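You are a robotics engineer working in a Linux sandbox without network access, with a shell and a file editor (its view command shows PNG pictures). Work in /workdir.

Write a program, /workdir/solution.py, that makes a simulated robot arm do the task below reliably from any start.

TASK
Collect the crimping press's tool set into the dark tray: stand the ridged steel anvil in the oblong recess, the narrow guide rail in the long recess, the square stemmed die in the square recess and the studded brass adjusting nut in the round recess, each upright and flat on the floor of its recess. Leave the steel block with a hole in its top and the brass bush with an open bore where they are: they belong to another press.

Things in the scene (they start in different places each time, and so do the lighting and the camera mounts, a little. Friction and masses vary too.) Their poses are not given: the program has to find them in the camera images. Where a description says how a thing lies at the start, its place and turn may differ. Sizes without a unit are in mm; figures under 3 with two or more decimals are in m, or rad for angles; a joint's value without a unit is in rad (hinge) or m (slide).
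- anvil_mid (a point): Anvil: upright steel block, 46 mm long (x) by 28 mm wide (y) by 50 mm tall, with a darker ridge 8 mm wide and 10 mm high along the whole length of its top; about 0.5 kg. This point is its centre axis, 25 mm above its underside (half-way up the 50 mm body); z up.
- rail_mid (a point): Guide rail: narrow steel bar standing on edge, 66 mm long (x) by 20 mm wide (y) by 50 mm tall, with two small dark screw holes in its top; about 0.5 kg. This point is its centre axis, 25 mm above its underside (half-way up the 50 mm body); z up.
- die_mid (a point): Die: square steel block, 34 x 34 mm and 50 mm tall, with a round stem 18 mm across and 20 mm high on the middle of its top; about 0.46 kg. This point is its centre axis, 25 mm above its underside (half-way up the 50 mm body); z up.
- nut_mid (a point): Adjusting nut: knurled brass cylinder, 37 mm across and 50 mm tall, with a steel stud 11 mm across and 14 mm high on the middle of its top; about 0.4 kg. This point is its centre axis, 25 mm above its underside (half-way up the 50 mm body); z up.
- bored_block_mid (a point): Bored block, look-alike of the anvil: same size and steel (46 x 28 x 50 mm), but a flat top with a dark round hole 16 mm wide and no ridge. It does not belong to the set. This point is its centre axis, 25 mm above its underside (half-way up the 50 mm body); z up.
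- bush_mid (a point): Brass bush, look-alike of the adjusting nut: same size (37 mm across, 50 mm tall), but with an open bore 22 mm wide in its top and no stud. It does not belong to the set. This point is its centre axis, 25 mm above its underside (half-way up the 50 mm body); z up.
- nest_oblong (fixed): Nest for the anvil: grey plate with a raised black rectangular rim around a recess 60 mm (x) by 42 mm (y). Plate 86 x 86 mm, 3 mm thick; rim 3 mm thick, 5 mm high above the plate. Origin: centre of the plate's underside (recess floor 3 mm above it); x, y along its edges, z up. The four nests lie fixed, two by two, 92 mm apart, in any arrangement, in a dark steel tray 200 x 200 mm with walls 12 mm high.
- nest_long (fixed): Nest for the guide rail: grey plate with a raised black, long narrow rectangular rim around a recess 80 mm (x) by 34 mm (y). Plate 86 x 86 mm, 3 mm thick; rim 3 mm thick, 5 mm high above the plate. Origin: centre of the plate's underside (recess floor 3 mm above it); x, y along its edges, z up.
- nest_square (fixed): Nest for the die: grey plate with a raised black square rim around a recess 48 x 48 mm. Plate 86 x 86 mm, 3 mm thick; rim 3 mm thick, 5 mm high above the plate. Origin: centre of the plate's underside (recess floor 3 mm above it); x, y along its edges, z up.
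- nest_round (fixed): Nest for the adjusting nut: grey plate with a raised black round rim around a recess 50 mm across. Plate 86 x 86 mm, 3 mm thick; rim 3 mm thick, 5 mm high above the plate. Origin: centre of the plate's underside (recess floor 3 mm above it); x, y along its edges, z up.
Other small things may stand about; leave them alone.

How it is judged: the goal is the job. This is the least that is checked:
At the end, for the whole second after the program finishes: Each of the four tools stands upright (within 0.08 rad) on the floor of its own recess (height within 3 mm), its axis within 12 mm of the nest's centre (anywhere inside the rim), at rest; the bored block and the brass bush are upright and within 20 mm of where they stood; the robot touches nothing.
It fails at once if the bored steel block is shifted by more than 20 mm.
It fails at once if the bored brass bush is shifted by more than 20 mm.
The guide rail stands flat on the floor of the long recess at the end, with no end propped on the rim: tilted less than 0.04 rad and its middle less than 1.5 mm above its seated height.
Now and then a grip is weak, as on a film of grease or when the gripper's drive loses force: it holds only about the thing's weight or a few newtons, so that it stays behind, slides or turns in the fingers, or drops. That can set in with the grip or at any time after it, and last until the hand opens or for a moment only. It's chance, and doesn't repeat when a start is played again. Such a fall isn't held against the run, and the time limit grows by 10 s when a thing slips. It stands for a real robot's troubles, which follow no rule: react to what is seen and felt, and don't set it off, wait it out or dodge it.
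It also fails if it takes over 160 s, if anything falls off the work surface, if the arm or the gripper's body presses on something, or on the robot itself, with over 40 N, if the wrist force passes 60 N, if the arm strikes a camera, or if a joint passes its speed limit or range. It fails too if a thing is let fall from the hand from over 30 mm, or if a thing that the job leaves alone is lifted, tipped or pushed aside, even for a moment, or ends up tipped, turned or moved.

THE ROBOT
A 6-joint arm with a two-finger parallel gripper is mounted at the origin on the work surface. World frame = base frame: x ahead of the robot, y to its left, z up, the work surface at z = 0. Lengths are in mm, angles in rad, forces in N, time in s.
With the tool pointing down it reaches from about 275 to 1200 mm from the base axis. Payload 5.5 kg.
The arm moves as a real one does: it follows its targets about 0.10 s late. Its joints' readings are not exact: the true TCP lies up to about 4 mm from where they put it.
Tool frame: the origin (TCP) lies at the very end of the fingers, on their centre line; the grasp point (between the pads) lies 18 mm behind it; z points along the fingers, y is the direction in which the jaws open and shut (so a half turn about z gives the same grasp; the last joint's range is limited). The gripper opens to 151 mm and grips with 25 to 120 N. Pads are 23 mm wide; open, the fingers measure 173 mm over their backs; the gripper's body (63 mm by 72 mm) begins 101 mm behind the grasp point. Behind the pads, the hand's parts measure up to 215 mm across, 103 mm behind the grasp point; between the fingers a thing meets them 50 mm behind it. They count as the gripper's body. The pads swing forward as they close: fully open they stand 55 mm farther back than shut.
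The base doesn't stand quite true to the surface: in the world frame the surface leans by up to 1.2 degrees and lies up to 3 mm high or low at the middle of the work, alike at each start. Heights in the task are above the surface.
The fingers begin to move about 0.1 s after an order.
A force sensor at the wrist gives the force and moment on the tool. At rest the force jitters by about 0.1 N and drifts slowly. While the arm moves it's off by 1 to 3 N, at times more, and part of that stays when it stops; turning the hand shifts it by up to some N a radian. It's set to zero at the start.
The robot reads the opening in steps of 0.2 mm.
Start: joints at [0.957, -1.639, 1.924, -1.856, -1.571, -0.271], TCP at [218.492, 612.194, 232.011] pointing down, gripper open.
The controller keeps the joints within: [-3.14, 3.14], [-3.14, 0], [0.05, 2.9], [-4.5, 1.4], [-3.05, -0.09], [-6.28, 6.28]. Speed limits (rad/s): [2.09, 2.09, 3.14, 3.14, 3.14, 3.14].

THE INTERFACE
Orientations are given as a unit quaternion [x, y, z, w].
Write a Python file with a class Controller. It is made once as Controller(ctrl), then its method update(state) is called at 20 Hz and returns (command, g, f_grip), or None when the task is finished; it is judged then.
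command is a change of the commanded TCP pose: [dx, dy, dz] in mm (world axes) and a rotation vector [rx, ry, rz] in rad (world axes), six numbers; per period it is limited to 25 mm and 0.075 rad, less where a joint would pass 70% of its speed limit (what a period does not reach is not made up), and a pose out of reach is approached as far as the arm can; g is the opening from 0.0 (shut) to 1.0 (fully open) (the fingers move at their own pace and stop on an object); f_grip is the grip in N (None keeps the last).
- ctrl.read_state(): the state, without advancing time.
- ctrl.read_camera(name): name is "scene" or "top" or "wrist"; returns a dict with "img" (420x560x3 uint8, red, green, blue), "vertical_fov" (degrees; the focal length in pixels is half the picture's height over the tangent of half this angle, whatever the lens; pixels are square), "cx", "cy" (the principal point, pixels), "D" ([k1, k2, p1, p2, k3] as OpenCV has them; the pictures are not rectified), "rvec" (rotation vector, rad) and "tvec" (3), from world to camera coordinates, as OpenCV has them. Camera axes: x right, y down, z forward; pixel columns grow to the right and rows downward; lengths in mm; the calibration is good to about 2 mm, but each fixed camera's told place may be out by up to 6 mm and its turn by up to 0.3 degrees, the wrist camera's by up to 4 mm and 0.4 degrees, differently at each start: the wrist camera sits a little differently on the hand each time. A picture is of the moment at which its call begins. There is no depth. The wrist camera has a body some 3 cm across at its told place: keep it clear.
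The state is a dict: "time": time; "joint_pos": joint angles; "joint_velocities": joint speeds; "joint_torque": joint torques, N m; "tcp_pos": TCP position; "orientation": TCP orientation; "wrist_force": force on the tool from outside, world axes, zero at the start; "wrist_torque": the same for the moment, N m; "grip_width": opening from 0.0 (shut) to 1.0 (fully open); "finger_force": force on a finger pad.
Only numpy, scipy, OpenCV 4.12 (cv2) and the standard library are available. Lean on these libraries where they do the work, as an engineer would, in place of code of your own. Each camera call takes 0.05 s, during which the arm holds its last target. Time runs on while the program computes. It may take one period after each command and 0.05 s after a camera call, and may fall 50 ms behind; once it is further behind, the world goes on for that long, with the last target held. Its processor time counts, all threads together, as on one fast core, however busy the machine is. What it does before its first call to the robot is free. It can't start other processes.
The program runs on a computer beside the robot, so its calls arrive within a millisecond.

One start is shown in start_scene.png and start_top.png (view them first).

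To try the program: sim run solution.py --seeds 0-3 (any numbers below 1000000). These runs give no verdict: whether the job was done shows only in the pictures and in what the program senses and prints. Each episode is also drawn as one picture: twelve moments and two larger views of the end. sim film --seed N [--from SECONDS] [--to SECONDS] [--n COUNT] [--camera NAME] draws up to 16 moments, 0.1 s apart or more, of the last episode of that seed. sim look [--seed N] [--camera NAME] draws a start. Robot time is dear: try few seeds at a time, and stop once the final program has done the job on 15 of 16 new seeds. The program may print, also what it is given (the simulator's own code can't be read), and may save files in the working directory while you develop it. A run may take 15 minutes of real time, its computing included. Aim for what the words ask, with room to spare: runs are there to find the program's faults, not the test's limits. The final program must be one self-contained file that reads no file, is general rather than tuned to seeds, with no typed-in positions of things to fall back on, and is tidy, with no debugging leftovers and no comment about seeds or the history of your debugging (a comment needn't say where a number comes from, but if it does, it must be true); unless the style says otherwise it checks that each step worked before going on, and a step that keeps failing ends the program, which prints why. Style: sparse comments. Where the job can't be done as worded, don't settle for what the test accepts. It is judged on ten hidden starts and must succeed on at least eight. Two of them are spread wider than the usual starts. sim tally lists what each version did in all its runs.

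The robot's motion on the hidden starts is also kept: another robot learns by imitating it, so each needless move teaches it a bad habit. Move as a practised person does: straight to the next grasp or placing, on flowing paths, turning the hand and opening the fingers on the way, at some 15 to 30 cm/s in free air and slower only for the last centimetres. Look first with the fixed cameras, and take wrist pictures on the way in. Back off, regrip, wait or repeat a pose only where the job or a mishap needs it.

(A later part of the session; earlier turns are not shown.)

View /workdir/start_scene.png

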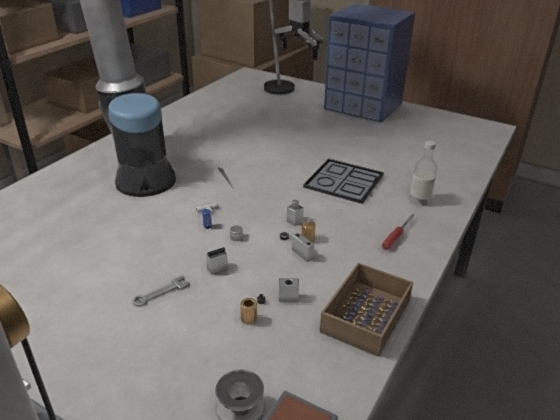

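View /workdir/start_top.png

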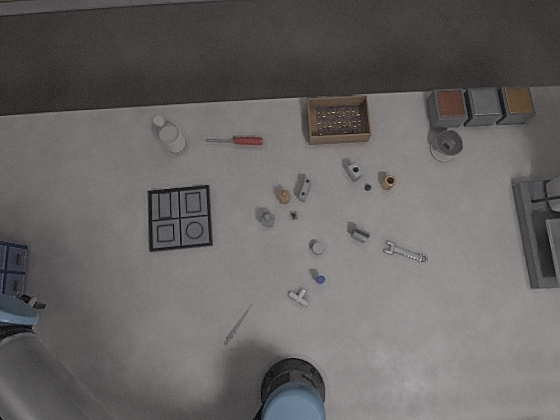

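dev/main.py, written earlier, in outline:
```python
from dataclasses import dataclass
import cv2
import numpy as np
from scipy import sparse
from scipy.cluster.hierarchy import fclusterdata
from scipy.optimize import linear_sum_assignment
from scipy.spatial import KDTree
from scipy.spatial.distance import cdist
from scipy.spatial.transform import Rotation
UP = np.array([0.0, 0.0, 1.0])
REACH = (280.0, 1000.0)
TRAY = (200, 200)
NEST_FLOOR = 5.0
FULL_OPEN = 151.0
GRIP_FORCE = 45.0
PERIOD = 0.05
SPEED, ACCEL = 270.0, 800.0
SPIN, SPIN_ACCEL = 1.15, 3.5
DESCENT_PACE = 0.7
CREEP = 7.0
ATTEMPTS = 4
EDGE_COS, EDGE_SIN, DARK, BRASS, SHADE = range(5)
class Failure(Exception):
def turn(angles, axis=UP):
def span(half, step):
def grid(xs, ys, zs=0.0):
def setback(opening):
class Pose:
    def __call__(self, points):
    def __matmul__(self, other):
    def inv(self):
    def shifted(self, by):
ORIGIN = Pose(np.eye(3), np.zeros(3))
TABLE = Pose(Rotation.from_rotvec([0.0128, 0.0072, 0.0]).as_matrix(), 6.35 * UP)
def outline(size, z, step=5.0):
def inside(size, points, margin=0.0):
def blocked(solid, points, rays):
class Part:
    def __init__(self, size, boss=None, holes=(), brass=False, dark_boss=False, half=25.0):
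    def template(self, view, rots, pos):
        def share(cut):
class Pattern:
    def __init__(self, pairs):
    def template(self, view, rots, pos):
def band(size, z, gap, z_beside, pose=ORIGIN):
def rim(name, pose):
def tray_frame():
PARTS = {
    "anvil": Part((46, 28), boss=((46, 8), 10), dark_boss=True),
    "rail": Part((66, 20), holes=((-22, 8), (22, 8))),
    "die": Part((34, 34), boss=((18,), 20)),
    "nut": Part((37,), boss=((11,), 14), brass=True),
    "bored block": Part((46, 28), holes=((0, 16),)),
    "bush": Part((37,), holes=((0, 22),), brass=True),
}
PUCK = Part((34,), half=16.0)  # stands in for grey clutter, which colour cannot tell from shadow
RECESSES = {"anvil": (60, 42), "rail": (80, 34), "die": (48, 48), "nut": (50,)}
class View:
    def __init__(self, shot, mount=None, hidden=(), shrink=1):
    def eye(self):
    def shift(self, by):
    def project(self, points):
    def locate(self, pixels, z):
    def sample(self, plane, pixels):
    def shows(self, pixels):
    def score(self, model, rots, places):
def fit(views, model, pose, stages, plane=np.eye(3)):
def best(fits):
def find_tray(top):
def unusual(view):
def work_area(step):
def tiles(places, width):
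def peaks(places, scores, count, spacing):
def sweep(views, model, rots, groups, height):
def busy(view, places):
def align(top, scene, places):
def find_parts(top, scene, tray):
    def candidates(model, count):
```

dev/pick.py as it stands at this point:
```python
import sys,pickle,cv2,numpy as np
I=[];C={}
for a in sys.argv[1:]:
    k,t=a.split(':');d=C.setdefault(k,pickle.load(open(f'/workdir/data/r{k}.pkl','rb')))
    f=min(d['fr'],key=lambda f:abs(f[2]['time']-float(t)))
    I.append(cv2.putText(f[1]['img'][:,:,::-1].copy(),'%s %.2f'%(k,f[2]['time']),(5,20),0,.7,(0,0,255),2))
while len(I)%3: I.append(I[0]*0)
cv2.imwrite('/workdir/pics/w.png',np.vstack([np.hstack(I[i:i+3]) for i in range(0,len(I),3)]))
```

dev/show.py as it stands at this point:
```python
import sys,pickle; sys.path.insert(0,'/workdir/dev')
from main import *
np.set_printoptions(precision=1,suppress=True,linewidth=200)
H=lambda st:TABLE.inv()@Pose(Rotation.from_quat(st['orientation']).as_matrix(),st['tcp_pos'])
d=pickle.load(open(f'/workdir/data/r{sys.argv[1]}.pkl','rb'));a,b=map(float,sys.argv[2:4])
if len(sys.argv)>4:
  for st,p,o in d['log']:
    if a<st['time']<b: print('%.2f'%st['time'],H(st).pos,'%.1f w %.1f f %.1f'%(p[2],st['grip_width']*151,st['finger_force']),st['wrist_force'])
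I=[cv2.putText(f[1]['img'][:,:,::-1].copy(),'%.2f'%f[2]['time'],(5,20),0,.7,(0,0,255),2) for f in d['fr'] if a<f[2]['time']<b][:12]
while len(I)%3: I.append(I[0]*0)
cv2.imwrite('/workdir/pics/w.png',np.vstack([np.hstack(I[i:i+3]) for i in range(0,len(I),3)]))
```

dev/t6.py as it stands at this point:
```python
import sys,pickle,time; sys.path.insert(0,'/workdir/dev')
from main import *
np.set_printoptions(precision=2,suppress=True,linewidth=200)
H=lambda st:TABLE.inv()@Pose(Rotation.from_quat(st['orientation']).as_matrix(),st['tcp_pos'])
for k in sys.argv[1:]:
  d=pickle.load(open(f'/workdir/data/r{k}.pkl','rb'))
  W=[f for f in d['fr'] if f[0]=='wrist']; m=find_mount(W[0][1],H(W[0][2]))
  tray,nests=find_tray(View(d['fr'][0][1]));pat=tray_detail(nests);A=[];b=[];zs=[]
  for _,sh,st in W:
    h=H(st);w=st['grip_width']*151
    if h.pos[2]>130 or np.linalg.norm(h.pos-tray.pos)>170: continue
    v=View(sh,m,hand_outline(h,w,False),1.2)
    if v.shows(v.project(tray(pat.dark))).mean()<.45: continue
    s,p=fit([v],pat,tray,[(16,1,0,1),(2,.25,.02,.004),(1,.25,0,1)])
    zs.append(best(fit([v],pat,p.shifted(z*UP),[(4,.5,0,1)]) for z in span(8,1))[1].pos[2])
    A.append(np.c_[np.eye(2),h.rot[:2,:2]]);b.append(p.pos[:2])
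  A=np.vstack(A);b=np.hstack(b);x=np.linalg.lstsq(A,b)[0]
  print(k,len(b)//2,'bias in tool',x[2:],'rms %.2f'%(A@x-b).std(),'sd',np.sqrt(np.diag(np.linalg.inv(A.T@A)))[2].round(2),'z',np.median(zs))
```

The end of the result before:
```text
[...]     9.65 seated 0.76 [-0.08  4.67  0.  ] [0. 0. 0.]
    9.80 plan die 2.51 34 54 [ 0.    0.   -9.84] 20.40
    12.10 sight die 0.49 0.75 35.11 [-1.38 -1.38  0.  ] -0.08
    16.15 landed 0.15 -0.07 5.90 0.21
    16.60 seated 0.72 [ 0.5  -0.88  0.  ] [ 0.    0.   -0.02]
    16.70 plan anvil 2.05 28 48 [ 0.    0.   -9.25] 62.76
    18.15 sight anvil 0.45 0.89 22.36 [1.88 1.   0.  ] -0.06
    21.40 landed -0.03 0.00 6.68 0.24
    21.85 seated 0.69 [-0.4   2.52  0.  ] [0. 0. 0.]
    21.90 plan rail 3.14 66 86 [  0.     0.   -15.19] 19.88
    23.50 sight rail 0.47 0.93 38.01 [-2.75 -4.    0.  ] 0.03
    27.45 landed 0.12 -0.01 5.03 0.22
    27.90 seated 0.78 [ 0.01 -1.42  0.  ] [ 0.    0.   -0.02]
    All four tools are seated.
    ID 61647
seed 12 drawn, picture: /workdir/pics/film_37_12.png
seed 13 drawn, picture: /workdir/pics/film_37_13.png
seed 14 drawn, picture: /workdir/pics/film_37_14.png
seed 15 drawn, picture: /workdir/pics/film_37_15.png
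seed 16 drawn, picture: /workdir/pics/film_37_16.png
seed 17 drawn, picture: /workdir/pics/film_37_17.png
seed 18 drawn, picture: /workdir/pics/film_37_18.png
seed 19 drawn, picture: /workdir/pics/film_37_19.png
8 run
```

```bash
cd /workdir; sed -n '/^seed 19: /,/ID/p' out.txt | head -22; python3 dev/show.py 12 30.1 30.7 log;python3 dev/show.py 14 24.9 25.5 log; python3 dev/show.py 16 28.8 29.5 log
cat > dev/t6.py <<'E'
import sys,pickle,time; sys.path.insert(0,'/workdir/dev')
from main import *
np.set_printoptions(precision=2,suppress=True,linewidth=200)
H=lambda st:TABLE.inv()@Pose(Rotation.from_quat(st['orientation']).as_matrix(),st['tcp_pos'])
for k in sys.argv[1:]:
  d=pickle.load(open(f'/workdir/data/r{k}.pkl','rb'))
  T=np.array([l[0]['time'] for l in d['log']]);P=np.array([H(l[0]).pos for l in d['log']]);V=np.gradient(P,T,axis=0)
  W=[f for f in d['fr'] if f[0]=='wrist']; m=find_mount(W[0][1],H(W[0][2]))
  tray,nests=find_tray(View(d['fr'][0][1]));pat=tray_detail(nests);A=[];b=[];zs=[]
  for _,sh,st in W:
    h=H(st);w=st['grip_width']*151
    if h.pos[2]>150 or np.linalg.norm(h.pos-tray.pos)>220: continue
    v=View(sh,m,hand_outline(h,w,False),1.2)
    if v.shows(v.project(tray(pat.dark))).mean()<.45: continue
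    s,p=fit([v],pat,tray,[(18,1,0,1),(2,.25,.02,.004),(1,.25,0,1)]);vel=V[abs(T-st['time']).argmin()]
    A.append(np.c_[np.eye(2),h.rot[:2,:2],vel[:2]/1000]);b.append(p.pos[:2])
    if k=='19':print('%.2f %.2f'%(st['time'],s),p.pos,h.pos,vel)
  A=np.vstack(A);b=np.hstack(b);x=np.linalg.lstsq(A,b)[0]
  print(k,len(b)//2,'bias in tool',x[2:4],'lag ms %.1f'%x[4],'rms %.2f'%(A@x-b).std(),DEBUG['mount'])
E
python3 dev/t6.py 12 13 14 15 16 17 18 19
cd dev; python3 -c "
from main import *
import pickle
I=[]
for k in (16,18,12):
  d=pickle.load(open(f'/workdir/data/r{k}.pkl','rb'));r=[]
  for f in d['fr'][:2]:
    v=View(f[1]);im=f[1]['img'][:,:,::-1].copy();im[unusual(v)>0,1]//=2;im[(v.shade<-.5)|(abs(v.warmth)>.25),2]=255;r.append(im)
  I.append(np.vstack(r))
cv2.imwrite('/workdir/pics/w.png',np.hstack(I))"
```

View /workdir/pics/w.png

```text
seed 19: ran (29.65 s, 1.7 s of it while the program computed)
  peaks (forces smoothed over 0.04 s; joint_speed as a share of its limit): {'wrist_N': 9.52, 'joint_speed': 0.38}
  printed:
    2.00 plan nut 3.26 37 57 [  0.     0.   -10.19] 40.26
    5.35 sight nut 0.66 0.84 28.98 [ 1.54 -8.25  0.  ] 0.00
    6.25 closed 34.86 28.17 [-0.32  0.11  2.37]
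    6.40 held 0.79 [0. 0. 0.]
    8.35 tray 0.21 0.72 [-0.5  9.   0. ] 4.00
    8.60 tray 0.17 0.70 [-1.  1.  0.] -4.00
    9.20 landed -0.15 0.00 7.72 0.25
    9.65 tray 0.25 0.43 [-0.25 -5.5   0.  ] 0.00
    9.65 seated 0.76 [-0.08  4.67  0.  ] [0. 0. 0.]
    9.80 plan die 2.51 34 54 [ 0.    0.   -9.84] 20.40
    12.10 sight die 0.49 0.75 35.11 [-1.38 -1.38  0.  ] -0.08
    13.25 closed 33.59 27.76 [ 0.15 -0.04  3.23]
    13.40 held 0.64 [0. 0. 0.]
    15.50 tray 0.29 0.57 [2.5 0.5 0. ] 0.00
    16.15 landed 0.15 -0.07 5.90 0.21
    16.60 tray 0.40 0.73 [-1.5 -1.   0. ] 0.00
    16.60 seated 0.72 [ 0.5  -0.88  0.  ] [ 0.    0.   -0.02]
    16.70 plan anvil 2.05 28 48 [ 0.    0.   -9.25] 62.76
    18.15 sight anvil 0.45 0.89 22.36 [1.88 1.   0.  ] -0.06
30.14 [ 450.6 -305.5   79.5] 79.8 w 65.5 f 31.2 [-2.5  1.1 -4.7]
30.19 [ 448.1 -292.    79.5] 79.8 w 65.5 f 31.2 [-0.8  2.4 -4.8]
30.24 [ 445.5 -278.7   79.5] 79.8 w 65.5 f 31.2 [ 0.4  0.  -6.9]
30.29 [ 443.  -265.4   79.5] 79.8 w 65.5 f 31.2 [-0.5 -0.8 -6.1]
30.34 [ 440.5 -252.2   79.5] 79.8 w 65.5 f 31.2 [-0.1 -1.5 -5.2]
30.39 [ 438.  -238.9   79.5] 79.8 w 65.5 f 31.2 [-1.3 -1.1 -4. ]
30.44 [ 435.5 -225.7   79.5] 79.8 w 65.5 f 31.2 [-1.2 -0.8 -4.8]
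30.49 [ 432.9 -212.4   79.5] 79.8 w 65.5 f 31.2 [-1.2 -0.  -3.6]
30.54 [ 430.5 -199.2   79.6] 79.8 w 65.1 f 43.0 [-1.5 -1.  -4. ]
30.59 [ 427.9 -185.9   79.5] 79.8 w 64.9 f 60.3 [-1.3 -0.5 -5.8]
30.64 [ 425.4 -173.    79.5] 79.8 w 64.9 f 60.3 [-1.  1. -5.]
30.69 [ 423.2 -161.8   79.4] 79.8 w 64.9 f 60.3 [-0.5  4.4 -5. ]
24.93 [576.6  88.8 106.3] 106.8 w 65.5 f 31.1 [ 0.5  0.7 -6.1]
24.98 [578.8 102.1 106.2] 106.8 w 65.5 f 31.1 [ 1.8  1.5 -6. ]
25.03 [581.  115.4 106.2] 106.8 w 65.5 f 31.1 [ 1.4  0.4 -7.3]
25.08 [583.3 128.7 106.3] 106.8 w 65.5 f 31.1 [ 2.5  1.3 -7.4]
25.13 [585.5 142.  106.3] 106.8 w 65.5 f 31.1 [ 0.2 -1.2 -7. ]
25.18 [587.7 155.3 106.3] 106.8 w 65.5 f 31.1 [ 0.7  0.1 -6.4]
25.23 [589.9 168.6 106.3] 106.8 w 65.5 f 31.1 [ 0.8  1.2 -7.2]
25.28 [592.2 182.2 106.3] 106.8 w 65.5 f 31.0 [ 0.9 -2.3 -7.6]
25.38 [596.5 208.6 106.3] 106.8 w 65.1 f 45.9 [-1.1 -4.9 -7.9]
25.43 [598.4 220.5 106.2] 106.8 w 64.9 f 58.8 [ 1.  -2.  -7.6]
25.48 [600.7 234.  106.2] 106.8 w 64.9 f 58.8 [ 2.   0.6 -7.2]
28.81 [ 597.  -236.7    9.9] 9.8 w 65.5 f 30.2 [ 4.1 -1.3 -0. ]
28.86 [ 597.1 -236.8   10. ] 10.9 w 65.5 f 31.6 [ 0.5 -0.2  2.1]
28.91 [ 597.1 -236.8   10.1] 17.1 w 65.5 f 31.4 [ 1.  -0.5 -0.9]
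29.01 [ 596.6 -236.4   10.6] 25.0 w 65.5 f 30.8 [ 0.6 -0.3 -5.8]
29.06 [ 596.2 -236.2   13. ] 34.8 w 65.5 f 30.0 [-1.4  0.4 -6.6]
29.11 [ 596.1 -235.9   18.5] 44.8 w 65.3 f 30.0 [ 0.2 -0.9 -5.8]
29.16 [ 595.9 -235.2   26.3] 54.2 w 65.1 f 30.0 [ 0.2 -1.1 -4.1]
29.21 [ 595.3 -233.2   35.5] 61.1 w 64.0 f 55.2 [ 0.  -0.4 -4.1]
29.26 [ 594.4 -230.2   45. ] 64.2 w 64.0 f 55.1 [ 0.2  1.  -3.2]
29.31 [ 593.7 -227.2   53.5] 64.7 w 64.0 f 55.1 [ 0.   1.9 -2.9]
29.36 [ 593.2 -225.1   59.6] 64.7 w 64.0 f 55.1 [-0.   0.9 -2.4]
29.41 [ 592.9 -223.9   62.9] 64.7 w 64.0 f 55.2 [-1.5  0.6 -2.3]
12 14 bias in tool [-0.32  0.16] lag ms -2.6 rms 0.39 (0.4899519085884094, array([ 0.  , -0.  , -2.86]))
13 14 bias in tool [-0.81  1.71] lag ms -0.0 rms 3.02 (0.5567942261695862, array([-1.5 ,  3.  , -1.43]))
14 19 bias in tool [-0.37 -0.74] lag ms -0.4 rms 0.66 (0.49332350492477417, array([-3.  ,  1.  , -0.71]))
15 12 bias in tool [-1.    0.72] lag ms 12.6 rms 0.84 (0.5000050663948059, array([-0.5 , -3.5 , -2.86]))
16 15 bias in tool [ 2.88 -0.77] lag ms -0.7 rms 0.68 (0.43720102310180664, array([-3.02, -0.04, -2.86]))
17 15 bias in tool [-0.38  0.18] lag ms 0.4 rms 0.58 (0.5364335775375366, array([ 1.5 , -0.  , -2.86]))
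18 16 bias in tool [0.18 0.26] lag ms 4.2 rms 1.05 (0.5067718029022217, array([-2.6 ,  1.  , -3.57]))
8.25 0.20 [513.71 333.52   0.  ] [508.58 261.88  66.55] [-47.14 267.97  -0.07]
8.50 0.15 [513.01 334.69   0.  ] [497.11 328.54  66.41] [-47.19 285.09  -9.38]
8.75 0.17 [513.76 330.94   0.  ] [487.95 386.23  48.17] [ -24.91  116.09 -140.44]
9.55 0.23 [512.56 329.59   0.  ] [485.78 393.51  22.97] [-1.37 -0.83 36.77]
15.40 0.29 [515.38 330.69   0.  ] [514.82 202.07  84.6 ] [ 98.3  261.18 -12.09]
15.65 0.25 [516.01 331.69   0.  ] [536.04 258.11  64.19] [  55.71  149.65 -163.7 ]
16.50 0.38 [514.01 328.69   0.  ] [542.16 270.23  23.48] [-1.95 -0.32 35.58]
20.35 0.19 [515.01 329.69   0.  ] [522.25 177.71  92.29] [-131.29  238.52   -0.38]
20.60 0.18 [514.46 330.66   0.  ] [490.16 236.73  91.86] [-131.21  246.61  -19.05]
20.85 0.30 [514.01 328.69   0.  ] [462.8  291.06  68.52] [ -82.33  147.13 -174.3 ]
21.75 0.38 [514.01 327.69   0.  ] [456.07 302.94  24.06] [-1.51 -0.73 37.61]
26.30 0.13 [515.22 328.55   0.  ] [541.05 219.88 106.35] [ 64.62 271.29   0.55]
26.55 0.19 [514.01 327.69   0.  ] [556.61 285.35 106.06] [ 67.   266.07 -12.38]
26.80 0.26 [514.22 329.41   0.  ] [571.03 340.69  85.18] [  30.47  147.36 -169.86]
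27.05 0.28 [513.63 327.44   0.  ] [572.06 353.18  39.49] [  -7.19   -0.36 -169.27]
27.80 0.32 [513.01 327.69   0.  ] [572.5  351.58  18.24] [-1.7  -0.64 38.22]
19 16 bias in tool [ 1.53 -0.21] lag ms 9.5 rms 0.91 (0.5736207962036133, array([-2.5, -1.5,  0. ]))
Traceback (most recent call last):
  File "/workdir/dev/show.py", line 11, in <module>
    cv2.imwrite('/workdir/pics/w.png',np.vstack([np.hstack(I[i:i+3]) for i in range(0,len(I),3)]))
                                      ~~~~~~~~~^^^^^^^^^^^^^^^^^^^^^^^^^^^^^^^^^^^^^^^^^^^^^^^^^^
ValueError: need at least one array to concatenate
```

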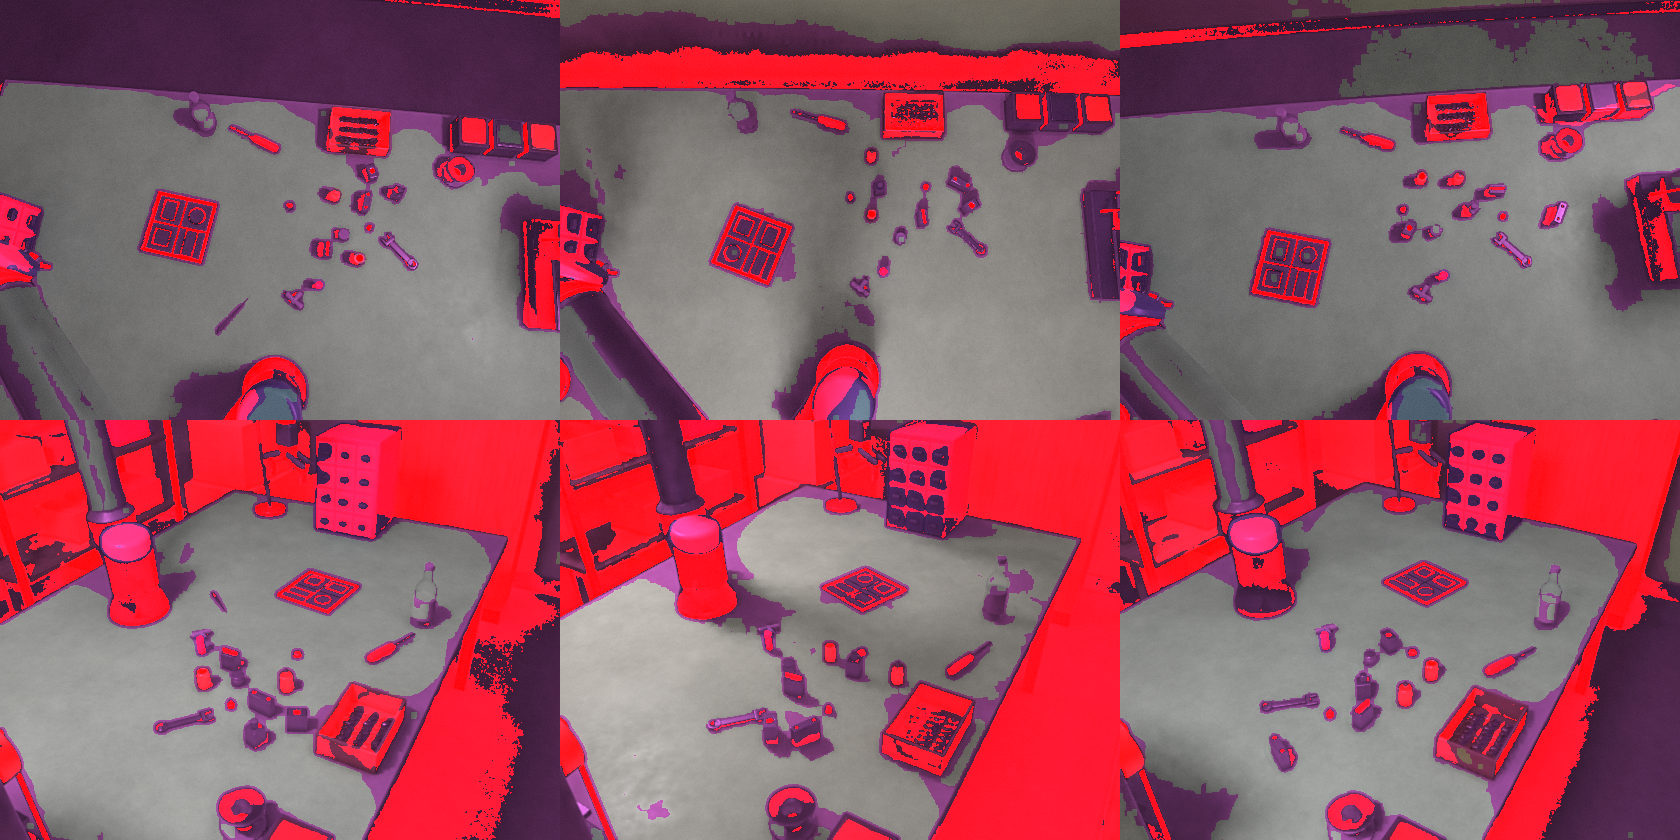

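```bash
cd /workdir; python3 dev/pick.py 19:8.25 19:8.5 19:9.55 19:16.5 5:17.96 5:13.36; python3 -c "
import cv2;cv2.imwrite('pics/w.png',cv2.resize(cv2.imread('pics/w.png'),None,fx=1.2,fy=1.2))"
```

View /workdir/pics/w.png

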